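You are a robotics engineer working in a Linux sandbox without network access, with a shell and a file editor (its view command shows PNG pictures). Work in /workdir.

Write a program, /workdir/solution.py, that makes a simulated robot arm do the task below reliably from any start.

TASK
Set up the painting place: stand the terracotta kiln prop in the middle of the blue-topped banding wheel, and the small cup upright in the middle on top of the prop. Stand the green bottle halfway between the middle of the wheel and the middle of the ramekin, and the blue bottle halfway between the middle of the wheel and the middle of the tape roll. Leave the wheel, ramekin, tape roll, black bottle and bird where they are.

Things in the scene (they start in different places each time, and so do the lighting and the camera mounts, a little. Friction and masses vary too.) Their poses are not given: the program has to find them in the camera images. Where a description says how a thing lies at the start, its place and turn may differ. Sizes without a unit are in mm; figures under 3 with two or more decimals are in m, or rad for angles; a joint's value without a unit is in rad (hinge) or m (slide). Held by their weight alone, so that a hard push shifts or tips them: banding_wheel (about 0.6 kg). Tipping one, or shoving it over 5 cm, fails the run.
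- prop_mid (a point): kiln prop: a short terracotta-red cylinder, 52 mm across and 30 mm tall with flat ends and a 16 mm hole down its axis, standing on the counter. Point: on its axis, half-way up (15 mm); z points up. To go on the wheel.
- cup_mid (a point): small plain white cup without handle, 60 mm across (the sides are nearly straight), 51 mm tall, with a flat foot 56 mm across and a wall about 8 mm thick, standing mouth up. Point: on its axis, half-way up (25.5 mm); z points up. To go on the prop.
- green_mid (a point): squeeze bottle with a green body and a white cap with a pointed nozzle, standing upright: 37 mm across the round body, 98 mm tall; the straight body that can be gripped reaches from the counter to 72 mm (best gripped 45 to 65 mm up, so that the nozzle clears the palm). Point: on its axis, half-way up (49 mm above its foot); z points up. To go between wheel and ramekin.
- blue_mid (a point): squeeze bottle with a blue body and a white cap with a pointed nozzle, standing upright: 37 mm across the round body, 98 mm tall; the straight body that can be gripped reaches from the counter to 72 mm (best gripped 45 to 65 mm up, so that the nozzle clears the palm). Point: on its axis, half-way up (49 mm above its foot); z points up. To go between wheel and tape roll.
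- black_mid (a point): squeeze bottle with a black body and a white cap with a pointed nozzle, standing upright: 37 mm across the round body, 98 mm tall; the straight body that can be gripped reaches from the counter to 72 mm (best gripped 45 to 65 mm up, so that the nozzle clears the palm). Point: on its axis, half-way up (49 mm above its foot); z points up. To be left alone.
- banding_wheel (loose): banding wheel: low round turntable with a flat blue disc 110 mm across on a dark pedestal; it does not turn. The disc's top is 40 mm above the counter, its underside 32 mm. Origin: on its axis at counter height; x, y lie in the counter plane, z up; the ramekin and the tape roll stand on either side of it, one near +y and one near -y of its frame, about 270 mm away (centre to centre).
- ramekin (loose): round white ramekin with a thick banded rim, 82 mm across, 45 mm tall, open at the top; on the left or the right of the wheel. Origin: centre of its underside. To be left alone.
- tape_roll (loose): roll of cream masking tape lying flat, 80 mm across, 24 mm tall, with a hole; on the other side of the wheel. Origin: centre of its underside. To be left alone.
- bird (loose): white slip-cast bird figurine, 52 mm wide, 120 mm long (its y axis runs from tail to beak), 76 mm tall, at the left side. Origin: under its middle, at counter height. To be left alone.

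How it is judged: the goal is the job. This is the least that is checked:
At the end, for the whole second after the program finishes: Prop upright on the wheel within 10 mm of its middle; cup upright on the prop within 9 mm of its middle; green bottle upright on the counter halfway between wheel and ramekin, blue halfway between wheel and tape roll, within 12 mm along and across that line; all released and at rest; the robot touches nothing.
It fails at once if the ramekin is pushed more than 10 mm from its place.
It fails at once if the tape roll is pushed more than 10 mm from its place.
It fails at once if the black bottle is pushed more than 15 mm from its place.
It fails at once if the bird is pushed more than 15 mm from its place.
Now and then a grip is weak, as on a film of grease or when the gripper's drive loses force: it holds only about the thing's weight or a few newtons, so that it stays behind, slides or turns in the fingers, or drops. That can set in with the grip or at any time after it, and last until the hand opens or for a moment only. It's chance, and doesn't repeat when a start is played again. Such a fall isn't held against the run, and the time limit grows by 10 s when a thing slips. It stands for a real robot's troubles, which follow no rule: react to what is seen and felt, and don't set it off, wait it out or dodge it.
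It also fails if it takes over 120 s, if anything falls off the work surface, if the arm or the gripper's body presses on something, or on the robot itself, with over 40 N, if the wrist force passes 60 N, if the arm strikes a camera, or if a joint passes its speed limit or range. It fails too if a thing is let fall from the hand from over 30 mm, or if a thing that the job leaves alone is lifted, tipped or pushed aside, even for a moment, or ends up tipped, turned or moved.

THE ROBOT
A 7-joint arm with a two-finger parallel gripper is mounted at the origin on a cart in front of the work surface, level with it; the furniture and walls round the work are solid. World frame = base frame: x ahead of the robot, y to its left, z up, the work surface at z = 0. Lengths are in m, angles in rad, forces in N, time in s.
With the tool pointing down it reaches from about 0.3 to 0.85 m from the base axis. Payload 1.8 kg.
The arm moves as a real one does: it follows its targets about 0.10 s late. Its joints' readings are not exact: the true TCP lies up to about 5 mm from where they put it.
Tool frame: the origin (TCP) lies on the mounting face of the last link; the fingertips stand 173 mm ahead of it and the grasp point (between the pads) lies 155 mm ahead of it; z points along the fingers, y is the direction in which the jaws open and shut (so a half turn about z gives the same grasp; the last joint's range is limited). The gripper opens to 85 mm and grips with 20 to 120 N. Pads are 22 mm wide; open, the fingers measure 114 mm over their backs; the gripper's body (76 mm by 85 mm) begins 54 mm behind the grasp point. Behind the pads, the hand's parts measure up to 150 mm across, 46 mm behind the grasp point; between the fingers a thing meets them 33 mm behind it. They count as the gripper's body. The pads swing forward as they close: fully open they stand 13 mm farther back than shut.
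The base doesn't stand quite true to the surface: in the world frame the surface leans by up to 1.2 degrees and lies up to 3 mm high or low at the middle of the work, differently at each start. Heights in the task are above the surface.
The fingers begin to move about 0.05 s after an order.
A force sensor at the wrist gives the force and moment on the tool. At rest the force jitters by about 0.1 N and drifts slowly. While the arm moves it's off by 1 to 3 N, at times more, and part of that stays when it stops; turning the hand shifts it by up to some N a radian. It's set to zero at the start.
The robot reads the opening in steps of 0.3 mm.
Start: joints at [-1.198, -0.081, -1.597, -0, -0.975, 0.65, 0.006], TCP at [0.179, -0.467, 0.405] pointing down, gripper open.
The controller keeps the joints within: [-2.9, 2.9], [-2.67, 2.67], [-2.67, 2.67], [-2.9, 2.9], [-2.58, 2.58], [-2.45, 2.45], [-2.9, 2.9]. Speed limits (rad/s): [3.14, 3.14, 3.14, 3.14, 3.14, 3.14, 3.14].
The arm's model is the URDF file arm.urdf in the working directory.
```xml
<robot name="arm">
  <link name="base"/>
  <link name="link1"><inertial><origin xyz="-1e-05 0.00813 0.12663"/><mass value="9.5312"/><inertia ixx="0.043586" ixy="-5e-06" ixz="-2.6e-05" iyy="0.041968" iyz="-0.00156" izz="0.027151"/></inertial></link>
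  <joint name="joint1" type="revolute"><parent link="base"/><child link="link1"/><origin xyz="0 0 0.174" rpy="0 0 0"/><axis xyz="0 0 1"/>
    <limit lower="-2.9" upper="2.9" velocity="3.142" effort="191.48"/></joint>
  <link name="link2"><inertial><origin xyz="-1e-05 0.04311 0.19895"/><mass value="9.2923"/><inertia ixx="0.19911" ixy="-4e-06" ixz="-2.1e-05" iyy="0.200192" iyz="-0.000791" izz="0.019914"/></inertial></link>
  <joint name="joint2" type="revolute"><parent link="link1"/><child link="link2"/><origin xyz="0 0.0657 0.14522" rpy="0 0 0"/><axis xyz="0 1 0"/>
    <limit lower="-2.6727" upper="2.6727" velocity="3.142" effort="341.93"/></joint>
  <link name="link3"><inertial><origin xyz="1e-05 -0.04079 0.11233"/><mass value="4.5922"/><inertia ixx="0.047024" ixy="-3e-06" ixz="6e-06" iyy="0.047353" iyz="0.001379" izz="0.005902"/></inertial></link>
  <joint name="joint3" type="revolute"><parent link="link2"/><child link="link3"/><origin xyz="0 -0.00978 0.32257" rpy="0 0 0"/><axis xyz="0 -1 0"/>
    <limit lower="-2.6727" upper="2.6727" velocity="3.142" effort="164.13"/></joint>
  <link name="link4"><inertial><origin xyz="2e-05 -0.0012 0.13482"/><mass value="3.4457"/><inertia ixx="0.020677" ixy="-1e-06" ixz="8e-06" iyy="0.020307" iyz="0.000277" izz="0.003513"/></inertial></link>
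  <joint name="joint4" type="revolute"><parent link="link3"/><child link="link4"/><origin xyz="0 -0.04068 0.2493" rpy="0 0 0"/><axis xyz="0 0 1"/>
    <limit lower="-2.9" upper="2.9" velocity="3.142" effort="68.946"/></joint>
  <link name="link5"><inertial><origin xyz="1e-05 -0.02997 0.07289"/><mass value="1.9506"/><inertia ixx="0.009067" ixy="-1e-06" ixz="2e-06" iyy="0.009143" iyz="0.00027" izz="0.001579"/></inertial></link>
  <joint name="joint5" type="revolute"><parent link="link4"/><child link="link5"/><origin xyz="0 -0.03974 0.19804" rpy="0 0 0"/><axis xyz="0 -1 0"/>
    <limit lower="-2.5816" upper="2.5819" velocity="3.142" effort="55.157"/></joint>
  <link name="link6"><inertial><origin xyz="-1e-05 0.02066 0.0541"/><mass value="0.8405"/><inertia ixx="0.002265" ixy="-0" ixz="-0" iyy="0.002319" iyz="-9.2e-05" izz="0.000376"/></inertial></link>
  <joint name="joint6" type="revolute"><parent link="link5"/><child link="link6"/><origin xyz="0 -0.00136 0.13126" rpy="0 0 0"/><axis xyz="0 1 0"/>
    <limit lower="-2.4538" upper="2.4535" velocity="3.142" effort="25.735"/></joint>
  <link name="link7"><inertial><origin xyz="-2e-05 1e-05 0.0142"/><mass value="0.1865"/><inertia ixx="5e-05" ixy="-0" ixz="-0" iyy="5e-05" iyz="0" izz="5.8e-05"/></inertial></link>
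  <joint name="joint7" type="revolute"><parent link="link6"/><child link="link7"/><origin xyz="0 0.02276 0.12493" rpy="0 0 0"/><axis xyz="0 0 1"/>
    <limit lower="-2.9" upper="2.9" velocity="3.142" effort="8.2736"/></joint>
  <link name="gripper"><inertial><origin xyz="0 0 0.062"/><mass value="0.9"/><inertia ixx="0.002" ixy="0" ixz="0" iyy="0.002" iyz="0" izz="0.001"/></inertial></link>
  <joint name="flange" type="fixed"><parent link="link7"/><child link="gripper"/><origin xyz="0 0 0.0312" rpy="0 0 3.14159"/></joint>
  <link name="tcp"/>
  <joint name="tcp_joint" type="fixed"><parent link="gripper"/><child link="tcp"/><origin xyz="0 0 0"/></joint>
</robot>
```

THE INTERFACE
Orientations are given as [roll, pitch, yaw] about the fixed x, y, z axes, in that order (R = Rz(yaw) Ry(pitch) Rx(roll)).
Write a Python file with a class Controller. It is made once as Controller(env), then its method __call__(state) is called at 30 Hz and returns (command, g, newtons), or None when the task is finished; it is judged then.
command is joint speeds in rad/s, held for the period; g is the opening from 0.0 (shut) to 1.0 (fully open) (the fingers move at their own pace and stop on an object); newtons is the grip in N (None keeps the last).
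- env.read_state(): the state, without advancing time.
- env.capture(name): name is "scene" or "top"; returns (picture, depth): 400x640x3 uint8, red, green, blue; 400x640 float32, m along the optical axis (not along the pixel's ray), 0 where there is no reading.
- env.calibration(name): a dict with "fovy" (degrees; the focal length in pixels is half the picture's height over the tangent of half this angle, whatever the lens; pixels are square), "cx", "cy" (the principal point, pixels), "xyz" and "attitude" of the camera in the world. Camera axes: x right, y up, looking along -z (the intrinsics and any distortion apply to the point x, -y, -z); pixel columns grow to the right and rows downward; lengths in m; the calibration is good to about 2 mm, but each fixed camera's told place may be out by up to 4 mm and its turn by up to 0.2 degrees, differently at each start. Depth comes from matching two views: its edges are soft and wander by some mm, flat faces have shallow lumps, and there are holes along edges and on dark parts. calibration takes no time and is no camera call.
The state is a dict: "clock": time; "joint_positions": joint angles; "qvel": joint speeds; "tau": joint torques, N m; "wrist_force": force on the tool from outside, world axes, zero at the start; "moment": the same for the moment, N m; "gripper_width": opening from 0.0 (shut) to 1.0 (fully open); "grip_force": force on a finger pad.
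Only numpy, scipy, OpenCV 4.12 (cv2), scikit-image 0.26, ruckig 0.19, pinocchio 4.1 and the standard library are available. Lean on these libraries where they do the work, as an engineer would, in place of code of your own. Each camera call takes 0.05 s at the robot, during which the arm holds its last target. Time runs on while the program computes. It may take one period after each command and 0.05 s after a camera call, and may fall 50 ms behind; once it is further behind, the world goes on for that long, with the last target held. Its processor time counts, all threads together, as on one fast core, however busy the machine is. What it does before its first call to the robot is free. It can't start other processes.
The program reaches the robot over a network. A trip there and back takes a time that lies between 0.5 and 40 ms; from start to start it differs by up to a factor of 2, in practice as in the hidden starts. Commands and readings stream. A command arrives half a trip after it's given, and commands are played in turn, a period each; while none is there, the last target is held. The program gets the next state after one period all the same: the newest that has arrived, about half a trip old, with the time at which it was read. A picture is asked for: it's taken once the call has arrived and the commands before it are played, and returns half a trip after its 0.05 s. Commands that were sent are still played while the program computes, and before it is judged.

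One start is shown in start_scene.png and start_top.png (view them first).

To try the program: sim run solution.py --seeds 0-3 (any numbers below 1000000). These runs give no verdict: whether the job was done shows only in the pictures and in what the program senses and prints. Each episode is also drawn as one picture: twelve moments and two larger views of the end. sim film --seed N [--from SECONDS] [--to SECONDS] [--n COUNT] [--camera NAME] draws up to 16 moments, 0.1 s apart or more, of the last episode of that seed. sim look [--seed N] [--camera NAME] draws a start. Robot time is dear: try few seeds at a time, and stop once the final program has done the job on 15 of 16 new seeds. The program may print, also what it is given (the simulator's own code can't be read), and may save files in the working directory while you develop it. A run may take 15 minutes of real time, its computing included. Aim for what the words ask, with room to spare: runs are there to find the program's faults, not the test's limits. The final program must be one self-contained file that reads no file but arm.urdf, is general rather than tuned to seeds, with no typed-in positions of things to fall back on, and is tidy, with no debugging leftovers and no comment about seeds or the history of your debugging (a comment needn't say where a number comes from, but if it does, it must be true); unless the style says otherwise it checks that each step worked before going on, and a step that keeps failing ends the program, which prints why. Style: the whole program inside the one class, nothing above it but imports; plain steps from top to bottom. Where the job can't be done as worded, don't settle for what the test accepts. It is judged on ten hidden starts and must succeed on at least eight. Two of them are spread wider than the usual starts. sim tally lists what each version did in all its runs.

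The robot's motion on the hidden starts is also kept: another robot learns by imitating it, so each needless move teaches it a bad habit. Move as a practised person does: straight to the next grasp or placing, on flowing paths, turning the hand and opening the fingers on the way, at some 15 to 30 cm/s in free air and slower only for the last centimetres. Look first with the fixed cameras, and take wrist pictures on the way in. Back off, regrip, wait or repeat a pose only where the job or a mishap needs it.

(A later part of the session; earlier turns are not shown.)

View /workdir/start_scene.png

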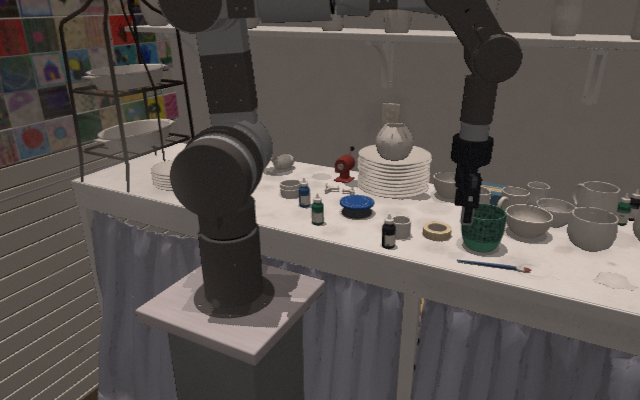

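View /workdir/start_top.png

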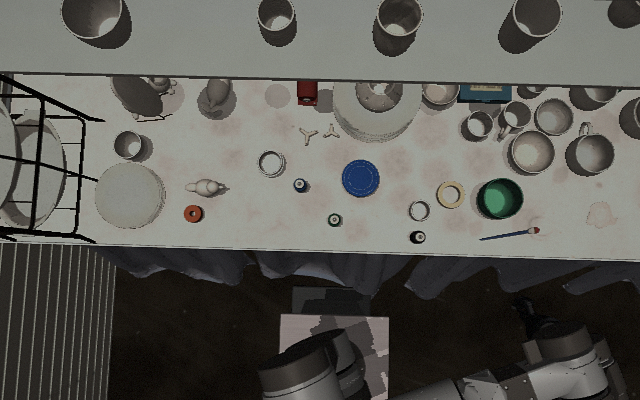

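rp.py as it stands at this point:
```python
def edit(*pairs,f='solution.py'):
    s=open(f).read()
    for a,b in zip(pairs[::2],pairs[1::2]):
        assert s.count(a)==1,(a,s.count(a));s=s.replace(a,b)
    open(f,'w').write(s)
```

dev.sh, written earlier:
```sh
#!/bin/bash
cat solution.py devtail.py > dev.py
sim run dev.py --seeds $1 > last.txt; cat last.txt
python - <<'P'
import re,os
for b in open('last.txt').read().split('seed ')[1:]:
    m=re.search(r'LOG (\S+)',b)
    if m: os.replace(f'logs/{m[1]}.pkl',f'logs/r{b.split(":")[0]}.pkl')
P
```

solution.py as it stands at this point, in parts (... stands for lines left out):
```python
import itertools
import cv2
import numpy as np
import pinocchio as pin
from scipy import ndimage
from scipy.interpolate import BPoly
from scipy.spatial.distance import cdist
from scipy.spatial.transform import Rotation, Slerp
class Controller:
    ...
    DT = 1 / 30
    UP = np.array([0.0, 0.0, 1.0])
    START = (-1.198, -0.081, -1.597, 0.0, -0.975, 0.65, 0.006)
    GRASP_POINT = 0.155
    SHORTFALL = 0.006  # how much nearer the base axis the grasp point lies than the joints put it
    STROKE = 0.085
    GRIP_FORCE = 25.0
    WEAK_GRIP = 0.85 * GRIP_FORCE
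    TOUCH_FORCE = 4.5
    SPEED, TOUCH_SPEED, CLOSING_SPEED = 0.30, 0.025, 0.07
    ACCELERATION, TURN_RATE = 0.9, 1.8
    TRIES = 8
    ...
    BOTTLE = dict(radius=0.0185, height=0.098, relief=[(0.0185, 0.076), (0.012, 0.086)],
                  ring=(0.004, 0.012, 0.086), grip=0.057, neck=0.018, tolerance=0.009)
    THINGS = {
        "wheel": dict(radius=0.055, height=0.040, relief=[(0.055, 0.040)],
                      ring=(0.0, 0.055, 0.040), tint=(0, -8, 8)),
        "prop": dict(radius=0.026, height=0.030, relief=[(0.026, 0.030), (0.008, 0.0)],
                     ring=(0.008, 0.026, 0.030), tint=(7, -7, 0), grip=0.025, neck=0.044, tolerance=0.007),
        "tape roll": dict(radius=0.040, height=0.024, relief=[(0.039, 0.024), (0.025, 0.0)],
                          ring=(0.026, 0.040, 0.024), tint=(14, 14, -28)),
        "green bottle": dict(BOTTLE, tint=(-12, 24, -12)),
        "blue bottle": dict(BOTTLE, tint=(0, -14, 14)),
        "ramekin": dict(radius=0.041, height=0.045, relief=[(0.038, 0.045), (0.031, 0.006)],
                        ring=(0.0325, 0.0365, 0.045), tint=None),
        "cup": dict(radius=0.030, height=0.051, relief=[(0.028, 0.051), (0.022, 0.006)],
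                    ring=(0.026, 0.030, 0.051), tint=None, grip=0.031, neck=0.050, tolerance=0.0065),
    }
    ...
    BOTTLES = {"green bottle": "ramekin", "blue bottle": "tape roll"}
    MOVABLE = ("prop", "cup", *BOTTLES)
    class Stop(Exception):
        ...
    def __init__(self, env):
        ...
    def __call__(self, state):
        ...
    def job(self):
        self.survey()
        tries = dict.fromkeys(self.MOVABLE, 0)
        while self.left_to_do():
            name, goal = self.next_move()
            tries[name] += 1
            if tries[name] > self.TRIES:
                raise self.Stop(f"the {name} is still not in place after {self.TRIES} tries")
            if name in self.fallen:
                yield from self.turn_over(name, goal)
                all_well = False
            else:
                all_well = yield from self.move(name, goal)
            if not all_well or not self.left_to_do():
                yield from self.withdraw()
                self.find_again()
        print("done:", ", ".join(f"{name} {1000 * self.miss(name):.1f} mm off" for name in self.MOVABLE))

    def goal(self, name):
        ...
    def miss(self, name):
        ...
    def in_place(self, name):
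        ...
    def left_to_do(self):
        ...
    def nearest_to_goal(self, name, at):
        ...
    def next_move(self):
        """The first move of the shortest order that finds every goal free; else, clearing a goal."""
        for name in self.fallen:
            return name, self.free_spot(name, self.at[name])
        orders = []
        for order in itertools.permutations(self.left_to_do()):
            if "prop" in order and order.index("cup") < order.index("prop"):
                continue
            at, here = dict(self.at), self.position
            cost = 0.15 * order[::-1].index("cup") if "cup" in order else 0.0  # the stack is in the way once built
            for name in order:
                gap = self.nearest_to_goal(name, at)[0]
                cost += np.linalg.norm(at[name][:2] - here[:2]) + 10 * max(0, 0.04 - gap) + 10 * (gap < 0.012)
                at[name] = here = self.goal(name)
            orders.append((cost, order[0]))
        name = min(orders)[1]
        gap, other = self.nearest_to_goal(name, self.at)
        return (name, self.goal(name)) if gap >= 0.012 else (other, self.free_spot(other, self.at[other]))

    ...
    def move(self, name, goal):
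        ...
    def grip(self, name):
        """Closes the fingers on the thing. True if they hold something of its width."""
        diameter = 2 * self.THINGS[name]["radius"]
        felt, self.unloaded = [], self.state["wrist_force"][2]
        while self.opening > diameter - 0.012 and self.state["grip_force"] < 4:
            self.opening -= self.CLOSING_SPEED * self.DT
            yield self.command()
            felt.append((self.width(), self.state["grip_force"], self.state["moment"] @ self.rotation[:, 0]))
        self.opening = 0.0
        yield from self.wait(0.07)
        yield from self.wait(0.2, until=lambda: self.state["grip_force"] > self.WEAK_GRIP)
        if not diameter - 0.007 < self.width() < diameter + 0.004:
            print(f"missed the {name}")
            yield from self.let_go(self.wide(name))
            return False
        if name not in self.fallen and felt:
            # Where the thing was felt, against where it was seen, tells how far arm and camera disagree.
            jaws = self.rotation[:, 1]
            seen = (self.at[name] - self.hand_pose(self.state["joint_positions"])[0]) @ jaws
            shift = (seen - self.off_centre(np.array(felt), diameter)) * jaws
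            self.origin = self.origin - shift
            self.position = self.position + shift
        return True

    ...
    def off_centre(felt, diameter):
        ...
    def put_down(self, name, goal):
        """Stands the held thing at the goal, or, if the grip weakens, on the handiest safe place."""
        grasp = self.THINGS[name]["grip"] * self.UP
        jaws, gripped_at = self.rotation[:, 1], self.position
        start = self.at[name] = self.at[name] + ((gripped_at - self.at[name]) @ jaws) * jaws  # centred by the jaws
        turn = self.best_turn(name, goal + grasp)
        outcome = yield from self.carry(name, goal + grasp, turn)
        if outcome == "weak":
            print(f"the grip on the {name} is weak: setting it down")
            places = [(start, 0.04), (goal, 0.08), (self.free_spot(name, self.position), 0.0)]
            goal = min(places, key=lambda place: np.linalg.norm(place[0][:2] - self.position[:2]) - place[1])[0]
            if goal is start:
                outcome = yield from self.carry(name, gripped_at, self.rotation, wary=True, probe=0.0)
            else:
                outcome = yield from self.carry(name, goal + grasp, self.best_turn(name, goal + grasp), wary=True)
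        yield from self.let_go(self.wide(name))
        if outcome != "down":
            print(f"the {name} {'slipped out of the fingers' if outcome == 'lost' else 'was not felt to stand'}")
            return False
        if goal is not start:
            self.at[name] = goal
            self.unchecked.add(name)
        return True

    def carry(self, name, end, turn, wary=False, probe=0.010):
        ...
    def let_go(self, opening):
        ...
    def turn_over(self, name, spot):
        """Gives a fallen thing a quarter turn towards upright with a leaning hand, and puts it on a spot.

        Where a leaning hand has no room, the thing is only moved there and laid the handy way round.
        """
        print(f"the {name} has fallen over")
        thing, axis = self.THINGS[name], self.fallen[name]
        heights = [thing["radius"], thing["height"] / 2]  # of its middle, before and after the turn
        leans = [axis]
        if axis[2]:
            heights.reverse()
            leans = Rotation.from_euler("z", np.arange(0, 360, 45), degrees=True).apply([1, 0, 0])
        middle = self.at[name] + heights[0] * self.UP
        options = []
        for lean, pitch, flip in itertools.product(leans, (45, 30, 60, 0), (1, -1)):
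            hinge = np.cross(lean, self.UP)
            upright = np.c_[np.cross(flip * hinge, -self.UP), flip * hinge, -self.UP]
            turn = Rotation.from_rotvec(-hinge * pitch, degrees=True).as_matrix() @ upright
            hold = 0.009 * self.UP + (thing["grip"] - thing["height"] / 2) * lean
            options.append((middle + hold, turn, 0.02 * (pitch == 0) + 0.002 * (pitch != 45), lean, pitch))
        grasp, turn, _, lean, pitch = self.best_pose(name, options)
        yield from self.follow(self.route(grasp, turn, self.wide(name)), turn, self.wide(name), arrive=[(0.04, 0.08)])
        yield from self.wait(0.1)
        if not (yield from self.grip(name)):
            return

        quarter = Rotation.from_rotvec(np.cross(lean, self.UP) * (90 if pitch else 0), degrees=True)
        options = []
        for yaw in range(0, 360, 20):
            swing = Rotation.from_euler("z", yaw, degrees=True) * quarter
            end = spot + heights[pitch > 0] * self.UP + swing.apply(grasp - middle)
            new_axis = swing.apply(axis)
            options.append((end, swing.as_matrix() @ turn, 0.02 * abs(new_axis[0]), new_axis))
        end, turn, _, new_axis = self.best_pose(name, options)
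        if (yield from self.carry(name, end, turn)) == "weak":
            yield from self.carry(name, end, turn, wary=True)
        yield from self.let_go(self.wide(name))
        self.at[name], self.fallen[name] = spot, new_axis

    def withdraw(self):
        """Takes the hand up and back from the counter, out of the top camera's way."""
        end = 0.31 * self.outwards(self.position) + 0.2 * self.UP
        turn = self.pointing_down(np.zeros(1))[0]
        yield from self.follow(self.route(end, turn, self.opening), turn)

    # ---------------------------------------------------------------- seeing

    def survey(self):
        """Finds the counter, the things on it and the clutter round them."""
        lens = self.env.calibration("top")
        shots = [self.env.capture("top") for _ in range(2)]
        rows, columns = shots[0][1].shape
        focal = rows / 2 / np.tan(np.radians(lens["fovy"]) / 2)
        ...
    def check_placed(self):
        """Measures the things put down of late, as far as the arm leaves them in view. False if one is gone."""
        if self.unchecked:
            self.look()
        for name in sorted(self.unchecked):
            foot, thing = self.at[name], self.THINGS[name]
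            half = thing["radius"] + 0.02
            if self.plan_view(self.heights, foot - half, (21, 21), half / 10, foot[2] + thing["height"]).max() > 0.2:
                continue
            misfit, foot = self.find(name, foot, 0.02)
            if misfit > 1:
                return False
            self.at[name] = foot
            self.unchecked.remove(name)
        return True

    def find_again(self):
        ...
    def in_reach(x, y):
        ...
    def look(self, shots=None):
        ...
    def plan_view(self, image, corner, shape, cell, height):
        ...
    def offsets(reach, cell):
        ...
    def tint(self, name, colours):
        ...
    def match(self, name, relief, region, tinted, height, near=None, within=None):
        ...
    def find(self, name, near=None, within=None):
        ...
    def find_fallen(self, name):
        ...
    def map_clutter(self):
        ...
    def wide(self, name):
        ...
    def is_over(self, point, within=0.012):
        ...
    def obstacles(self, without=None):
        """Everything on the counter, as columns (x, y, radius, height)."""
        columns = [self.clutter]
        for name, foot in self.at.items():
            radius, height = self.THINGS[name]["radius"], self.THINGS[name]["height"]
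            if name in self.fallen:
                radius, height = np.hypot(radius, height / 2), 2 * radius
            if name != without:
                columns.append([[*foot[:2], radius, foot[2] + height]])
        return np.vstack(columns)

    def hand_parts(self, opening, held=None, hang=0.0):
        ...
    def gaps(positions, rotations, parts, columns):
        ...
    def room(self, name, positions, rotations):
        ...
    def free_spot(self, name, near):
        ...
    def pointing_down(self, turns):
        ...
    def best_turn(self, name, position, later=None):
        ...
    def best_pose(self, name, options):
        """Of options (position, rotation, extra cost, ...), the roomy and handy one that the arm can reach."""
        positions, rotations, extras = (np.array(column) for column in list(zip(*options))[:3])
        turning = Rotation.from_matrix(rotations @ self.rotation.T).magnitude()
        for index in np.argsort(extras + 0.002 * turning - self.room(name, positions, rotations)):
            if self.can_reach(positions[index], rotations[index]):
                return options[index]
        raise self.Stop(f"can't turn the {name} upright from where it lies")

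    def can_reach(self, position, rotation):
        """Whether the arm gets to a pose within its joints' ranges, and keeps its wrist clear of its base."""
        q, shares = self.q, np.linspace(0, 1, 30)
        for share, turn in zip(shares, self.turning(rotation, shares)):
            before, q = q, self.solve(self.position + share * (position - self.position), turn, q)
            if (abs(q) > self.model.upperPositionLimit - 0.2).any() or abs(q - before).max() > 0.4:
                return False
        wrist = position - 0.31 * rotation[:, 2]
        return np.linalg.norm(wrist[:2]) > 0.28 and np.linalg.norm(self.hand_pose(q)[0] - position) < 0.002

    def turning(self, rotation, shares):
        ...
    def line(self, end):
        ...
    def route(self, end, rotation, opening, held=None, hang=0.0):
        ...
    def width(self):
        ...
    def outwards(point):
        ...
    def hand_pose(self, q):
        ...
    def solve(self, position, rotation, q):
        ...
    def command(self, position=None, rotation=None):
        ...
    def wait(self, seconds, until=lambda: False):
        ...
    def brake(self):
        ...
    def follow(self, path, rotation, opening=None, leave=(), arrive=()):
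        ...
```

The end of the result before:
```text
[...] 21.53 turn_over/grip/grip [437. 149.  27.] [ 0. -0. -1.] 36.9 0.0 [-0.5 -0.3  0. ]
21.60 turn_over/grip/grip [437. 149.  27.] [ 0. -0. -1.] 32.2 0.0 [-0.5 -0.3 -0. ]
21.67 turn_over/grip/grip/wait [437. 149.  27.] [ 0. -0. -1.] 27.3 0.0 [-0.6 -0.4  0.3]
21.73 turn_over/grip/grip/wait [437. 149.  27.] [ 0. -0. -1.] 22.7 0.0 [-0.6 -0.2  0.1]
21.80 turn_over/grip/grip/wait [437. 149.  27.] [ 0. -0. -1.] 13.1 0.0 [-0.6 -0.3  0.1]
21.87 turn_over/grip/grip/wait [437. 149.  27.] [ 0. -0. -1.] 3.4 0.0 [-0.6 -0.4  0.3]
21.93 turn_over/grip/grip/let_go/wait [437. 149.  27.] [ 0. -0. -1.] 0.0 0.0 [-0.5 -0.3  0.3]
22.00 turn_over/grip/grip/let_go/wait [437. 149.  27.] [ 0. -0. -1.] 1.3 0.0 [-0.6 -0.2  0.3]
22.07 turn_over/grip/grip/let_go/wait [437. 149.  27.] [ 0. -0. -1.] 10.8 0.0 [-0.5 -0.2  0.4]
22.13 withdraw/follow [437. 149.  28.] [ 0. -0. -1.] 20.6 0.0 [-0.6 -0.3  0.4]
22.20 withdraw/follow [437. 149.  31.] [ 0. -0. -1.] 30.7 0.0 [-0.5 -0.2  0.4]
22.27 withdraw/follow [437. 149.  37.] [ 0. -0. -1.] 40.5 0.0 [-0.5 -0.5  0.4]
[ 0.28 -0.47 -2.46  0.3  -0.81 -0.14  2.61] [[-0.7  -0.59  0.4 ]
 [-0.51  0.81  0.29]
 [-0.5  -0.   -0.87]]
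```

```bash
cd /workdir; python - <<'E'
from rp import edit
edit('''                yield from self.withdraw()
                self.find_again()
''','''                yield from self.withdraw()
                yield from self.take_stock()
''',
'''        for name in self.fallen:
            return name, self.free_spot(name, self.at[name])
''','''        for name in self.fallen:
            crowding = [other for other in self.MOVABLE if other not in self.fallen and self.at[other][2] == 0
                        and np.linalg.norm(self.at[other] - self.at[name]) < 0.055 + self.THINGS[other]["radius"]]
            first = (*crowding, name)[0]
            return first, self.free_spot(first, self.at[first])
''',
'''        """The first move of the shortest order that finds every goal free; else, clearing a goal."""
''','''        """The thing to move next, and where to.

        A fallen thing comes first, once it has room. Else it is the first move of the shortest order
        that finds every goal free, or, if there is none, taking something off a goal.
        """
''',
'''        self.at[name], self.fallen[name] = spot, new_axis
''','''        self.at[name], self.fallen[name] = spot, new_axis.round(6)
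        if new_axis[2] > 0.5:
            del self.fallen[name]
''',
'''    # ---------------------------------------------------------------- seeing
''','''    def take_stock(self):
        """Finds the movable things anew, and watches a fallen one until it has stopped rolling."""
        self.find_again()
        for _ in range(self.TRIES if self.fallen else 0):
            before = dict(self.at)
            yield from self.wait(0.3)
            self.find_again()
            if all(np.linalg.norm(self.at[name] - before[name]) < 0.007 for name in self.fallen):
                break

    # ---------------------------------------------------------------- seeing

''',
'''            half = thing["radius"] + 0.02
            if self.plan_view(self.heights, foot - half, (21, 21), half / 10, foot[2] + thing["height"]).max() > 0.2:
                continue
            misfit, foot = self.find(name, foot, 0.02)
            if misfit > 1:
                return False
            self.at[name] = foot
            self.unchecked.remove(name)
''','''            half = thing["radius"] + 0.02
            hidden = self.plan_view(self.heights, foot - half, (21, 21), half / 10, foot[2] + thing["height"]).max() > 0.2
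            misfit, foot = self.find(name, foot, 0.02)
            if misfit < (0.7 if hidden else 1):
                self.at[name] = foot
                self.unchecked.remove(name)
            elif not hidden:
                return False
''',
'''            if name in self.fallen:
                radius, height = np.hypot(radius, height / 2), 2 * radius
            if name != without:
                columns.append([[*foot[:2], radius, foot[2] + height]])
''','''            if name == without:
                continue
            if name in self.fallen:
                ends = foot + np.outer([-0.35, 0, 0.35], height * self.fallen[name])
                columns.append([[*end[:2], radius, 2 * radius] for end in ends])
            else:
                columns.append([[*foot[:2], radius, foot[2] + height]])
''',
'''        for index in np.argsort(extras + 0.002 * turning - self.room(name, positions, rotations)):
            if self.can_reach(positions[index], rotations[index]):
''','''        room = self.room(name, positions, rotations)
        for index in np.argsort(extras + 0.002 * turning - room):
            if room[index] > -0.004 and self.can_reach(positions[index], rotations[index]):
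''',
'''upperPositionLimit - 0.2).any()''','''upperPositionLimit - 0.05 - 0.2 * share).any()''',
"0.02 * (pitch == 0) + 0.002","0.015 * (pitch == 0) + 0.002",
'''seeing

''' if False else '''        yield from self.let_go(self.wide(name))
            return False''' .replace('        yield','            yield',1),'''            yield from self.let_go(self.wide(name))
            return False''')
s=open('solution.py').read().replace("seeing\n\n\n","seeing\n\n");open('solution.py','w').write(s)
E
time ./dev.sh 15-17 "{'green bottle':.3}"; ./dev.sh 18-20 "{'cup':.35,'prop':.35}"
```

```text
seed 15: ran (34.99 s, 1.13 s of it while the program computed)
  peaks (forces smoothed over 0.04 s; joint_speed as a share of its limit): {'wrist_N': 18.33, 'joint_speed': 0.68}
  printed:
    3.0 blue bottle grip [ 0.454 -0.207  0.   ] shift [-0.5 -0.2] room 0.022
    4.8   carry down [ 0.557 -0.117  0.057] dz -3.9 room 0.022
          see blue bottle 0.48 [ 2. -1.]
    8.1 green bottle grip [0.447 0.267 0.   ] shift [1.5 0.6] room 0.021
    FORCED DROP green bottle [0.501 0.227 0.112]
    9.0   carry weak [0.606 0.145 0.057] dz 54.6 room 0.022
    the grip on the green bottle is weak: setting it down
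    9.4   carry lost [0.522 0.2   0.057] dz 35.2 room 0.022
    the green bottle slipped out of the fingers
          see cup 0.51 [0. 0.]
          see prop 0.49 [0. 0.]
          see green bottle 3.38 [ 29.  -11.5]
          see blue bottle 0.54 [0. 0.]
          see green bottle 3.38 [ 29.  -11.5]
          see green bottle 3.59 [-31.5  23. ]
          survey green bottle 1.32
          fallen? green bottle [(0.46, array([0.525, 0.143, 0.   ]), array([ 0.1 , -0.99,  0.  ])), (0.48, array([0.525, 0.146, 0.   ]), array([ 0.31, -0.95,  0.  ]))]
          see cup 0.48 [ 0.  -0.5]
          see prop 0.44 [0. 0.]
          see green bottle 1.25 [-11.   2.]
          see blue bottle 0.51 [ 0. -0.]
          see green bottle 1.25 [-11.   2.]
          see green bottle 3.55 [10.5 -9. ]
          survey green bottle 1.25
          fallen? green bottle [(0.52, array([0.525, 0.146, 0.   ]), array([ 0.1 , -0.99,  0.  ])), (0.53, array([0.528, 0.143, 0.   ]), array([ 0.31, -0.95,  0.  ]))]
    the green bottle has fallen over
    15.0 green bottle grip [0.525 0.146 0.   ] shift [0. 0.] room 0.022
    17.4   carry down [0.521 0.149 0.057] dz -9.2 room 0.022
          see cup 0.49 [0.  0.5]
          see prop 0.50 [0. 0.]
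          see green bottle 0.50 [-10.5  -4. ]
          see blue bottle 0.58 [0. 0.]
    21.1 prop grip [0.436 0.061 0.   ] shift [-2.2 -0.2] room 0.022
    23.0   carry down [0.581 0.014 0.065] dz -5.1 room 0.006
          see prop 2.22 [  2. -10.]
    25.4 green bottle grip [0.512 0.136 0.   ] shift [1.4 0.2] room 0.022
    27.1   carry down [0.606 0.145 0.057] dz -4.7 room 0.022
          see green bottle 0.30 [-0.5  0. ]
          see prop 0.35 [3. 1.]
    29.9 cup grip [ 0.426 -0.123  0.   ] shift [-0.7 -0.1] room 0.022
    31.9   carry down [0.584 0.015 0.101] dz -2.8 room 0.022
          see cup 0.59 [2.5 1.5]
          see green bottle 0.43 [ 1.  -0.5]
          see blue bottle 0.60 [0. 0.]
    done: prop 3.2 mm off, cup 2.9 mm off, green bottle 0.7 mm off, blue bottle 2.2 mm off
    LOG 0.3360_0.0152
seed 16: ran (40.78 s, 3.0 s of it while the program computed)
  peaks (forces smoothed over 0.04 s; joint_speed as a share of its limit): {'wrist_N': 19.47, 'joint_speed': 0.74}
  printed:
    2.9 green bottle grip [ 0.388 -0.218  0.   ] shift [-1.7 -1. ] room 0.022
    FORCED DROP green bottle [ 0.464 -0.187  0.126]
    3.8   carry weak [ 0.55  -0.047  0.057] dz 71.1 room 0.022
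    the grip on the green bottle is weak: setting it down
    4.4   carry lost [ 0.55  -0.047  0.057] dz 100.0 room 0.022
    the green bottle slipped out of the fingers
          see cup 0.50 [0.  0.5]
          see prop 0.33 [0. 0.]
          see green bottle 3.31 [16. 16.]
          see blue bottle 0.36 [0. 0.]
          see green bottle 3.31 [16. 16.]
          see green bottle 3.47 [-17.5 -28.5]
          survey green bottle 1.32
          fallen? green bottle [(0.63, array([ 0.468, -0.109,  0.   ]), array([0.91, 0.41, 0.  ])), (0.69, array([ 0.471, -0.109,  0.   ]), array([0.98, 0.21, 0.  ]))]
          see cup 0.73 [0.  0.5]
          see prop 0.28 [0. 0.]
          see green bottle 1.27 [-15.   9.]
          see blue bottle 0.26 [0. 0.]
          see green bottle 1.27 [-15.   9.]
          see green bottle 3.41 [-18. -27.]
          survey green bottle 1.25
          fallen? green bottle [(0.68, array([ 0.465, -0.1  ,  0.   ]), array([0.81, 0.59, 0.  ])), (0.7, array([ 0.468, -0.103,  0.   ]), array([0.91, 0.41, 0.  ]))]
          see cup 0.53 [ 0.  -0.5]
          see prop 0.43 [0. 0.]
          see green bottle 1.28 [-6.  -5.5]
          see blue bottle 0.25 [0. 0.]
          see green bottle 1.28 [-6.  -5.5]
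          see green bottle 3.51 [-17.5 -28.5]
          survey green bottle 1.27
          fallen? green bottle [(0.55, array([ 0.471, -0.109,  0.   ]), array([0.91, 0.41, 0.  ])), (0.7, array([ 0.474, -0.109,  0.   ]), array([0.98, 0.21, 0.  ]))]
          see cup 0.79 [0. 0.]
          see prop 0.39 [0. 0.]
          see green bottle 1.25 [-15.   7.]
          see blue bottle 0.35 [0. 0.]
          see green bottle 1.25 [-15.   7.]
          see green bottle 3.46 [15.5 -4. ]
          survey green bottle 1.24
          fallen? green bottle [(0.64, array([ 0.468, -0.1  ,  0.   ]), array([0.91, 0.41, 0.  ])), (0.68, array([ 0.465, -0.097,  0.   ]), array([0.81, 0.59, 0.  ]))]
          see cup 0.75 [0.  0.5]
          see prop 0.36 [0. 0.]
          see green bottle 1.27 [-15.   -0.5]
          see blue bottle 0.34 [0. 0.]
          see green bottle 1.27 [-15.   -0.5]
          see green bottle 3.48 [15.5 -3. ]
          survey green bottle 1.28
          fallen? green bottle [(0.63, array([ 0.465, -0.1  ,  0.   ]), array([0.91, 0.41, 0.  ])), (0.72, array([ 0.468, -0.103,  0.   ]), array([0.98, 0.21, 0.  ]))]
    11.9 cup grip [ 0.451 -0.056  0.   ] shift [-1.  -0.4] room 0.016
    13.5   carry down [0.459 0.    0.031] dz -3.0 room 0.022
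    the green bottle has fallen over
    16.8 green bottle grip [ 0.465 -0.1    0.   ] shift [0. 0.] room 0.006
    19.2   carry down [ 0.555 -0.068  0.057] dz 0.2 room 0.022
          see cup 0.57 [5.5 0.5]
          see prop 0.34 [0. 0.]
          see green bottle 0.43 [ 1.  -2.5]
          see blue bottle 0.31 [0. 0.]
    23.0 blue bottle grip [ 0.396 -0.137  0.   ] shift [ 3.4 -1.7] room 0.022
    25.6   carry down [0.568 0.22  0.057] dz -2.5 room 0.022
          see blue bottle 3.18 [1. 0.]
    28.1 prop grip [0.466 0.2   0.   ] shift [ 0.1 -0.1] room 0.022
    29.8   carry down [0.559 0.087 0.065] dz -3.2 room 0.010
          see blue bottle 0.38 [ 1.  -0.5]
          see prop 0.43 [1. 0.]
    32.2 green bottle grip [ 0.56  -0.062  0.   ] shift [-2.  -0.1] room 0.022
    33.7   carry down [ 0.55  -0.047  0.057] dz -4.2 room 0.020
          see green bottle 3.07 [ 9. 27.]
    35.9 cup grip [0.465 0.001 0.   ] shift [1.2 0.1] room 0.021
    37.7   carry down [0.56  0.087 0.101] dz -2.7 room 0.022
          see cup 0.65 [2. 0.]
          see green bottle 0.40 [2. 0.]
          see blue bottle 0.35 [0. 0.]
    done: prop 1.0 mm off, cup 2.0 mm off, green bottle 2.0 mm off, blue bottle 1.1 mm off
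    LOG 0.3429_0.0625
seed 17: ran (8.65 s, 1.32 s of it while the program computed)
  peaks (forces smoothed over 0.04 s; joint_speed as a share of its limit): {'wrist_N': 2.91, 'joint_speed': 0.3}
  printed:
    3.0 green bottle grip [ 0.429 -0.198  0.   ] shift [-1.8 -0.7] room 0.022
    FORCED DROP green bottle [ 0.439 -0.06   0.129]
    4.1   carry weak [0.567 0.222 0.057] dz 74.1 room 0.022
    the grip on the green bottle is weak: setting it down
    4.7   carry lost [ 0.42  -0.1    0.057] dz 74.9 room 0.022
    the green bottle slipped out of the fingers
          see cup 0.49 [2.5 0. ]
          see prop 0.48 [0. 0.]
          see green bottle 3.41 [-9.5  5. ]
          see blue bottle 0.65 [0. 0.]
          see green bottle 3.41 [-9.5  5. ]
          see green bottle 3.54 [  5.  -22.5]
          survey green bottle 1.38
          fallen? green bottle [(0.61, array([0.348, 0.098, 0.   ]), array([0.31, 0.95, 0.  ])), (0.63, array([0.345, 0.086, 0.   ]), array([-0.31, -0.95,  0.  ]))]
          see cup 0.41 [0. 0.]
          see prop 0.50 [0. 0.]
          see green bottle 3.42 [-9. 20.]
          see blue bottle 0.63 [0. 0.]
          see green bottle 3.42 [-9. 20.]
          see green bottle 3.59 [  3. -23.]
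          survey green bottle 1.69
          fallen? green bottle [(1.92, array([ 0.471, -0.481,  0.   ]), array([0.91, 0.41, 0.  ])), (1.94, array([ 0.477, -0.487,  0.   ]), array([0.81, 0.59, 0.  ]))]
    stopped: can't find the green bottle any more
    LOG 0.3541_0.0371
seed 15 drawn, picture: /workdir/pics/film_28_15.png
seed 16 drawn, picture: /workdir/pics/film_28_16.png
seed 17 drawn, picture: /workdir/pics/film_28_17.png
3 run
seed 18: ran (66.39 s, 3.2 s of it while the program computed)
  peaks (forces smoothed over 0.04 s; joint_speed as a share of its limit): {'wrist_N': 25.69, 'joint_speed': 0.69}
  printed:
          survey ramekin 0.65
    2.8 green bottle grip [ 0.418 -0.282  0.   ] shift [ 1.4 -0.2] room 0.022
    5.8   carry down [0.584 0.144 0.057] dz -3.8 room 0.012
          see green bottle 0.50 [7.5 3.5]
    8.4 prop grip [0.426 0.258 0.   ] shift [-0.  2.] room 0.022
    FORCED DROP prop [0.509 0.181 0.145]
    9.5   carry weak [0.559 0.011 0.065] dz 84.8 room 0.022
    the grip on the prop is weak: setting it down
    9.9   carry lost [0.505 0.22  0.025] dz 151.9 room 0.022
    the prop slipped out of the fingers
          see cup 0.42 [0. 0.]
          see prop 2.75 [-26. -21.]
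          see green bottle 0.44 [-0.5 -1.5]
          see blue bottle 0.50 [  1.  -13.5]
          see prop 2.75 [-26. -21.]
          see prop 2.96 [13.5 -7. ]
          survey prop 0.93
          fallen? prop [(0.97, array([0.525, 0.149, 0.   ]), array([-0.31,  0.95,  0.  ])), (0.98, array([0.525, 0.149, 0.   ]), array([-0.5 ,  0.87,  0.  ]))]
    14.4 prop grip [0.527 0.147 0.   ] shift [-0.6 -0.2] room -0.017
    16.6   carry down [0.559 0.011 0.065] dz -2.6 room 0.011
          see prop 10.19 [-10.5 -29.5]
    18.9 blue bottle grip [0.534 0.105 0.   ] shift [-1.9  0.4] room 0.014
    21.1   carry down [ 0.536 -0.123  0.057] dz -2.7 room 0.022
          see blue bottle 0.52 [ 2.5 -4.5]
          see prop 0.36 [3.  1.5]
    23.5 cup grip [ 0.396 -0.184  0.   ] shift [ 2.1 -0.4] room 0.022
    FORCED DROP cup [ 0.461 -0.109  0.139]
    24.5   carry weak [0.562 0.012 0.101] dz 41.9 room 0.022
    the grip on the cup is weak: setting it down
    24.9   carry lost [ 0.445 -0.08   0.031] dz 85.9 room 0.022
    the cup slipped out of the fingers
          see cup 1.10 [20.5 18. ]
          see prop 0.31 [0. 0.]
          see green bottle 0.42 [ 5. -7.]
          see blue bottle 0.47 [0. 0.]
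          see cup 1.10 [20.5 18. ]
          see cup 0.88 [-3.   6.5]
          survey cup 0.92
          see cup 1.04 [5.  0.5]
          fallen? cup [(1.6, array([ 0.738, -0.4  ,  0.   ]), array([-0.67,  0.74,  0.  ])), (1.61, array([ 0.72 , -0.418,  0.   ]), array([-0.81,  0.59,  0.  ]))]
    29.2 green bottle grip [0.595 0.139 0.   ] shift [ 1.4 -0.1] room 0.022
    30.7   carry down [0.584 0.144 0.057] dz -4.3 room 0.022
          see green bottle 2.66 [1.  0.5]
    missed the cup
    33.4 cup grip [0.556 0.017 0.04 ] shift [0. 0.] room 0.012
          see cup 0.93 [11.5  3. ]
          see prop 0.29 [1.5 0.5]
          see green bottle 0.41 [1.5 1. ]
          see blue bottle 0.50 [0. 0.]
          see cup 0.93 [11.5  3. ]
          see cup 0.93 [8.5 9.5]
          survey cup 0.86
          see cup 1.03 [ 3. 10.]
          fallen? cup [(0.88, array([ 0.408, -0.076,  0.   ]), array([0.98, 0.21, 0.  ])), (0.98, array([ 0.411, -0.076,  0.   ]), array([1., 0., 0.]))]
    missed the cup
    38.2 cup grip [0.67  0.127 0.   ] shift [0. 0.] room -0.002
          see cup 0.84 [0.5 0.5]
          see prop 0.35 [0. 0.]
          see green bottle 0.53 [-1.  -1.5]
          see blue bottle 0.43 [0. 0.]
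    missed the cup
    43.1 cup grip [0.67  0.127 0.   ] shift [0. 0.] room -0.002
          see cup 0.97 [-0.5 -0.5]
          see prop 0.35 [0. 0.]
          see green bottle 0.52 [0.5 1.5]
          see blue bottle 0.38 [0. 0.]
          see cup 0.97 [-0.5 -0.5]
          see cup 0.93 [8.  9.5]
          survey cup 0.94
          see cup 1.01 [ 3. 10.]
          fallen? cup [(0.97, array([ 0.411, -0.079,  0.   ]), array([-0.98,  0.21,  0.  ])), (0.99, array([ 0.411, -0.082,  0.   ]), array([-0.91,  0.41,  0.  ]))]
    missed the cup
    48.0 cup grip [0.567 0.02  0.04 ] shift [0. 0.] room 0.012
          see cup 0.90 [ 2.  -9.5]
          see prop 0.38 [0. 0.]
          see green bottle 0.57 [0. 0.]
          see blue bottle 0.38 [0. 0.]
          see cup 0.90 [ 2.  -9.5]
          see cup 0.90 [10.5  0. ]
          survey cup 0.93
          see cup 0.96 [5.5 1. ]
          fallen? cup [(1.03, array([ 0.408, -0.079,  0.   ]), array([1., 0., 0.])), (1.17, array([ 0.411, -0.076,  0.   ]), array([0.98, 0.21, 0.  ]))]
    missed the cup
    52.4 cup grip [0.57  0.011 0.04 ] shift [0. 0.] room 0.011
          see cup 0.98 [-2. 10.]
          see prop 0.34 [1.  1.5]
          see green bottle 0.42 [ 0.  -0.5]
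          see blue bottle 0.46 [0. 0.]
          see cup 0.98 [-2. 10.]
          see cup 0.98 [ 8.5 10. ]
          survey cup 0.86
          see cup 0.96 [ 3.5 10.5]
          fallen? cup [(0.81, array([ 0.405, -0.076,  0.   ]), array([1., 0., 0.])), (0.92, array([ 0.408, -0.076,  0.   ]), array([0.98, 0.21, 0.  ]))]
          see cup 2.31 [ 23. -15.]
          see prop 0.31 [0. 0.]
          see green bottle 0.42 [0. 0.]
          see blue bottle 0.48 [0. 0.]
          see cup 2.31 [ 23. -15.]
          see cup 0.91 [11.   0.5]
          survey cup 0.90
          see cup 1.03 [ 3.5 10.5]
          fallen? cup [(0.66, array([ 0.405, -0.076,  0.   ]), array([1., 0., 0.])), (0.7, array([ 0.405, -0.076,  0.   ]), array([0.98, 0.21, 0.  ]))]
    the cup has fallen over
    missed the cup
    57.1 cup grip [ 0.405 -0.076  0.   ] shift [0. 0.] room 0.022
          see cup 2.23 [11.5 21. ]
          see prop 0.45 [0.  0.5]
          see green bottle 0.44 [0. 0.]
          see blue bottle 0.41 [0. 0.]
          see cup 2.23 [11.5 21. ]
          see cup 0.95 [9. 9.]
          survey cup 0.91
          see cup 1.12 [5.5 0.5]
          fallen? cup [(0.34, array([ 0.405, -0.076,  0.   ]), array([-0.98,  0.21,  0.  ])), (0.45, array([ 0.405, -0.076,  0.   ]), array([1., 0., 0.]))]
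          see cup 2.22 [11. 21.]
          see prop 0.35 [ 0.  -0.5]
          see green bottle 0.60 [0. 0.]
          see blue bottle 0.63 [0. 0.]
          see cup 2.22 [11. 21.]
          see cup 0.94 [8.5 9.5]
          survey cup 0.87
          see cup 1.01 [4.  9.5]
          fallen? cup [(0.36, array([ 0.405, -0.079,  0.   ]), array([-0.98,  0.21,  0.  ])), (0.5, array([ 0.405, -0.079,  0.   ]), array([1., 0., 0.]))]
    the cup has fallen over
    61.2 cup grip [ 0.405 -0.079  0.   ] shift [0. 0.] room 0.022
    63.3   carry down [ 0.425 -0.075  0.039] dz -2.8 room 0.022
          see cup 2.24 [ 13.5 -15. ]
          see prop 0.35 [0.  0.5]
          see green bottle 0.48 [0. 0.]
          see blue bottle 0.44 [0. 0.]
          see cup 2.24 [ 13.5 -15. ]
          see cup 0.94 [9. 9.]
          survey cup 0.94
          see cup 1.01 [ 3.5 10.5]
          fallen? cup [(1.0, array([ 0.435, -0.076,  0.   ]), array([1., 0., 0.])), (1.05, array([ 0.435, -0.076,  0.   ]), array([-0.98,  0.21,  0.  ]))]
    stopped: the cup is still not in place after 8 tries
    LOG 0.3068_0.0373
seed 19: ran (70.09 s, 2.83 s of it while the program computed)
  peaks (forces smoothed over 0.04 s; joint_speed as a share of its limit): {'wrist_N': 23.73, 'joint_speed': 0.8}
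  printed:
          survey cup 0.67
    3.1 prop grip [ 0.507 -0.194  0.   ] shift [-0.2 -0.1] room 0.022
    FORCED DROP prop [ 0.53  -0.137  0.086]
    3.9   carry weak [ 0.571 -0.035  0.065] dz 29.9 room 0.022
    the grip on the prop is weak: setting it down
    4.4   carry lost [ 0.571 -0.035  0.065] dz 56.4 room 0.022
    the prop slipped out of the fingers
          see cup 0.64 [0. 0.]
          see prop 2.75 [-17.  25.]
          see green bottle 0.35 [0. 0.]
          see blue bottle 0.62 [0. 0.]
          see prop 2.75 [-17.  25.]
          see prop 2.66 [-22.   18.5]
          survey prop 0.69
          fallen? prop [(0.89, array([ 0.546, -0.115,  0.   ]), array([0.31, 0.95, 0.  ])), (0.9, array([ 0.546, -0.115,  0.   ]), array([0.1 , 0.99, 0.  ]))]
    8.6 prop grip [ 0.542 -0.114  0.   ] shift [ 1.8 -0.3] room 0.022
    10.3   carry down [ 0.571 -0.035  0.065] dz -4.1 room 0.008
          see prop 0.34 [ 2.5 -0.5]
    13.6 green bottle grip [0.454 0.385 0.   ] shift [2.3 0. ] room 0.021
    15.4   carry weak [0.594 0.099 0.057] dz 44.7 room 0.022
    the grip on the green bottle is weak: setting it down
    16.5   carry down [0.594 0.099 0.057] dz -1.4 room 0.022
          see green bottle 2.71 [-1.5 -4. ]
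    19.2 blue bottle grip [0.532 0.204 0.   ] shift [1.2 3.5] room 0.021
    21.9   carry down [ 0.547 -0.167  0.057] dz -3.6 room 0.022
          see blue bottle 0.39 [1.5 0.5]
          see green bottle 0.53 [-0.5  0. ]
    24.4 cup grip [ 0.396 -0.336  0.   ] shift [-0.4 -1.2] room 0.022
    FORCED DROP cup [ 0.43  -0.208  0.103]
    25.5   carry weak [ 0.574 -0.035  0.101] dz 9.3 room 0.022
    the grip on the cup is weak: setting it down
    25.9   carry lost [ 0.446 -0.18   0.031] dz 50.6 room 0.022
    the cup slipped out of the fingers
          see cup 1.04 [-30. -14.]
          see prop 0.31 [0. 0.]
          see green bottle 0.42 [ 0.  -0.5]
          see blue bottle 0.60 [0. 0.]
          see cup 1.04 [-30. -14.]
          see cup 0.89 [-2.5  4.5]
          survey cup 0.93
          see cup 0.92 [-7.   5.5]
          fallen? cup [(0.81, array([ 0.513, -0.133,  0.   ]), array([-0.67,  0.74,  0.  ])), (0.85, array([ 0.513, -0.133,  0.   ]), array([-0.81,  0.59,  0.  ]))]
          see cup 1.94 [-17.5 -22.5]
          see prop 0.41 [0. 0.]
          see green bottle 0.53 [0.  1.5]
          see blue bottle 0.49 [0. 0.]
          see cup 1.94 [-17.5 -22.5]
          see cup 0.93 [-2.5  4.5]
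          survey cup 0.95
          see cup 0.83 [-7.   5.5]
          fallen? cup [(0.79, array([ 0.516, -0.13 ,  0.   ]), array([-0.67,  0.74,  0.  ])), (0.84, array([ 0.516, -0.13 ,  0.   ]), array([-0.5 ,  0.87,  0.  ]))]
    30.6 blue bottle grip [ 0.549 -0.166  0.   ] shift [1.  0.9] room 0.010
    32.5   carry down [ 0.606 -0.22   0.057] dz -3.2 room 0.022
    the cup has fallen over
    missed the cup
    35.2 cup grip [ 0.516 -0.13   0.   ] shift [0. 0.] room -0.002
          see cup 1.91 [ 12.  -18.5]
          see prop 0.38 [1. 2.]
          see green bottle 0.44 [ 0.  -1.5]
          see blue bottle 0.55 [0.5 0. ]
          see cup 1.91 [ 12.  -18.5]
          see cup 0.98 [-4. -3.]
          survey cup 0.92
          see cup 0.88 [-9. -1.]
          fallen? cup [(0.41, array([ 0.51 , -0.124,  0.   ]), array([0.81, 0.59, 0.  ])), (0.45, array([ 0.51 , -0.127,  0.   ]), array([0.67, 0.74, 0.  ]))]
          see cup 1.98 [-13.5 -15.5]
          see prop 0.36 [0. 0.]
          see green bottle 0.54 [-0.5  0. ]
          see blue bottle 0.49 [0. 0.]
          see cup 1.98 [-13.5 -15.5]
          see cup 0.88 [-3.5 -3. ]
          survey cup 0.95
          see cup 0.88 [5.5 1.5]
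          fallen? cup [(0.52, array([ 0.513, -0.124,  0.   ]), array([0.81, 0.59, 0.  ])), (0.52, array([ 0.513, -0.124,  0.   ]), array([0.67, 0.74, 0.  ]))]
    the cup has fallen over
    40.3 cup grip [ 0.513 -0.124  0.   ] shift [0. 0.] room 0.022
    43.0   carry down [ 0.467 -0.129  0.031] dz -2.9 room 0.022
          see cup 1.93 [-16.   13.5]
          see prop 0.48 [0. 0.]
          see green bottle 0.58 [0.5 0. ]
          see blue bottle 0.46 [0. 0.]
          see cup 1.93 [-16.   13.5]
          see cup 0.87 [-3.5 -3. ]
          survey cup 0.91
          see cup 0.84 [-6.  8.]
          fallen? cup [(0.56, array([ 0.465, -0.121,  0.   ]), array([-0., -0., -1.])), (0.58, array([ 0.465, -0.124,  0.   ]), array([-0.31,  0.95,  0.  ]))]
          see cup 2.04 [-21.  15.]
          see prop 0.39 [0. 0.]
          see green bottle 0.49 [0.  0.5]
          see blue bottle 0.43 [0. 0.]
          see cup 2.04 [-21.  15.]
          see cup 0.96 [-1.5  7.5]
          survey cup 0.94
          see cup 0.92 [-6.   8.5]
          fallen? cup [(0.39, array([ 0.465, -0.121,  0.   ]), array([-0., -0., -1.])), (0.45, array([ 0.465, -0.124,  0.   ]), array([-0.5 ,  0.87,  0.  ]))]
    the cup has fallen over
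    47.8 cup grip [ 0.465 -0.121  0.   ] shift [0. 0.] room 0.022
    50.0   carry down [ 0.466 -0.129  0.036] dz -5.3 room 0.022
          see cup 1.81 [-15.   15.5]
          see prop 0.29 [0. 0.]
          see green bottle 0.51 [ 0.  -0.5]
          see blue bottle 0.54 [0. 0.]
          see cup 1.81 [-15.   15.5]
          see cup 0.88 [-4. -3.]
          survey cup 0.98
          see cup 0.92 [-6.   8.5]
          fallen? cup [(0.43, array([ 0.48 , -0.124,  0.   ]), array([0.1 , 0.99, 0.  ])), (0.47, array([ 0.48 , -0.124,  0.   ]), array([-0.1 ,  0.99,  0.  ]))]
          see cup 2.32 [-22.5 -20.5]
          see prop 0.35 [0. 0.]
          see green bottle 0.55 [0.  0.5]
          see blue bottle 0.37 [0. 0.]
          see cup 2.32 [-22.5 -20.5]
          see cup 0.93 [-1.   7.5]
          survey cup 0.91
          see cup 1.03 [-6.   8.5]
          fallen? cup [(0.36, array([ 0.48 , -0.124,  0.   ]), array([0.1 , 0.99, 0.  ])), (0.38, array([ 0.48 , -0.124,  0.   ]), array([-0.1 ,  0.99,  0.  ]))]
    the cup has fallen over
    54.7 cup grip [ 0.48  -0.124  0.   ] shift [0. 0.] room 0.017
    57.0   carry down [ 0.462 -0.128  0.031] dz -4.9 room 0.022
          see cup 0.67 [0. 0.]
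          see prop 0.37 [0. 0.]
          see green bottle 0.45 [ 0.  -0.5]
          see blue bottle 0.45 [0.5 0. ]
    61.3 blue bottle grip [ 0.607 -0.22   0.   ] shift [-2.8 -0.2] room 0.022
    62.8   carry down [ 0.547 -0.167  0.057] dz -2.9 room 0.022
          see blue bottle 3.32 [29.  5.]
    65.0 cup grip [ 0.466 -0.12   0.   ] shift [-0.8 -0.2] room 0.022
    66.9   carry down [ 0.575 -0.033  0.101] dz -4.4 room 0.019
          see cup 0.42 [3.5 1.5]
          see green bottle 0.51 [0.  0.5]
          see blue bottle 0.35 [ 2.  -0.5]
    done: prop 3.8 mm off, cup 3.8 mm off, green bottle 0.5 mm off, blue bottle 2.1 mm off
    LOG 0.3252_0.0280
seed 20: ran (39.92 s, 1.44 s of it while the program computed)
  peaks (forces smoothed over 0.04 s; joint_speed as a share of its limit): {'wrist_N': 19.94, 'joint_speed': 0.68}
  printed:
          survey cup 0.73
    3.9 green bottle grip [0.418 0.127 0.   ] shift [-0.4 -0.1] room 0.022
    5.7   carry down [0.548 0.125 0.057] dz -4.3 room 0.022
          see green bottle 0.39 [-0.5 -1. ]
    8.3 prop grip [0.379 0.291 0.   ] shift [-2.8 -1.1] room 0.022
    FORCED DROP prop [0.407 0.167 0.086]
    9.3   carry weak [ 0.55  -0.007  0.065] dz 25.3 room 0.022
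    the grip on the prop is weak: setting it down
    9.7   carry lost [0.42  0.14  0.025] dz 44.1 room 0.022
    the prop slipped out of the fingers
          see cup 0.71 [0. 0.]
          see prop 2.75 [  4.5 -10. ]
          see green bottle 0.39 [0. 0.]
          see blue bottle 0.46 [0. 0.]
          see prop 2.75 [  4.5 -10. ]
          see prop 2.86 [ -0.5 -20.5]
          survey prop 1.64
          fallen? prop [(0.97, array([0.408, 0.137, 0.   ]), array([1., 0., 0.])), (1.04, array([0.405, 0.143, 0.   ]), array([0.91, 0.41, 0.  ]))]
          see cup 0.78 [0. 0.]
          see prop 1.31 [-12.   1.]
          see green bottle 0.44 [ 0.  -0.5]
          see blue bottle 0.36 [0. 0.]
          see prop 1.31 [-12.   1.]
          see prop 2.90 [-14.5   8. ]
          survey prop 1.32
          fallen? prop [(0.94, array([0.405, 0.137, 0.   ]), array([1., 0., 0.])), (0.99, array([0.402, 0.14 , 0.   ]), array([0.91, 0.41, 0.  ]))]
    the prop has fallen over
    14.5 prop grip [0.405 0.137 0.   ] shift [0. 0.] room 0.022
    16.6   carry down [0.419 0.15  0.035] dz -2.8 room 0.022
          see cup 0.90 [0.5 0. ]
          see prop 0.38 [3. 9.]
          see green bottle 0.46 [0. 0.]
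          see blue bottle 0.37 [0. 0.]
          see cup 0.90 [0.5 0. ]
          see cup 1.26 [-1.5 -4. ]
          survey cup 0.84
          see cup 1.72 [-5. -2.]
          fallen? cup [(1.5, array([ 0.738, -0.421,  0.   ]), array([-0.5 ,  0.87,  0.  ])), (1.52, array([ 0.738, -0.421,  0.   ]), array([0.91, 0.41, 0.  ]))]
    20.3 prop grip [0.423 0.149 0.   ] shift [0.9 0.2] room 0.022
    22.4   carry down [ 0.55  -0.007  0.065] dz -5.6 room 0.005
          see prop 0.32 [2.5 0.5]
    24.8 blue bottle grip [ 0.417 -0.013  0.   ] shift [-0.4 -0.1] room 0.022
    26.7   carry down [ 0.552 -0.142  0.057] dz -3.4 room 0.022
          see blue bottle 0.55 [1.5 0.5]
    29.3 cup grip [ 0.362 -0.326  0.   ] shift [-1.1 -0.2] room 0.022
    FORCED DROP cup [ 0.429 -0.213  0.152]
    30.5   carry weak [ 0.553 -0.007  0.101] dz 52.6 room 0.022
    the grip on the cup is weak: setting it down
    30.9   carry lost [ 0.44  -0.26   0.031] dz 104.3 room 0.022
    the cup slipped out of the fingers
          see cup 1.15 [ 0.5 20. ]
          see prop 0.39 [0. 0.]
          see green bottle 0.46 [0. 0.]
          see blue bottle 0.66 [0. 0.]
          see cup 1.15 [ 0.5 20. ]
          see cup 0.83 [-2.5 -4.5]
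          survey cup 0.53
          see cup 1.01 [-7. -3.]
          fallen? cup [(1.41, array([ 0.405, -0.091,  0.   ]), array([1., 0., 0.])), (1.41, array([ 0.408, -0.091,  0.   ]), array([-0.31,  0.95,  0.  ]))]
    34.6 cup grip [ 0.451 -0.175  0.   ] shift [2.3 0.6] room -0.008
    36.8   carry down [ 0.553 -0.007  0.101] dz -2.7 room 0.022
          see cup 0.51 [1. 0.]
          see green bottle 0.32 [0. 0.]
          see blue bottle 0.59 [0. 0.]
    done: prop 2.5 mm off, cup 1.0 mm off, green bottle 1.6 mm off, blue bottle 1.6 mm off
    LOG 0.3503_0.0807
seed 18 drawn, picture: /workdir/pics/film_31_18.png
seed 19 drawn, picture: /workdir/pics/film_31_19.png
seed 20 drawn, picture: /workdir/pics/film_31_20.png
3 run

real	2m46.941s
user	0m0.112s
sys	0m0.035s
```

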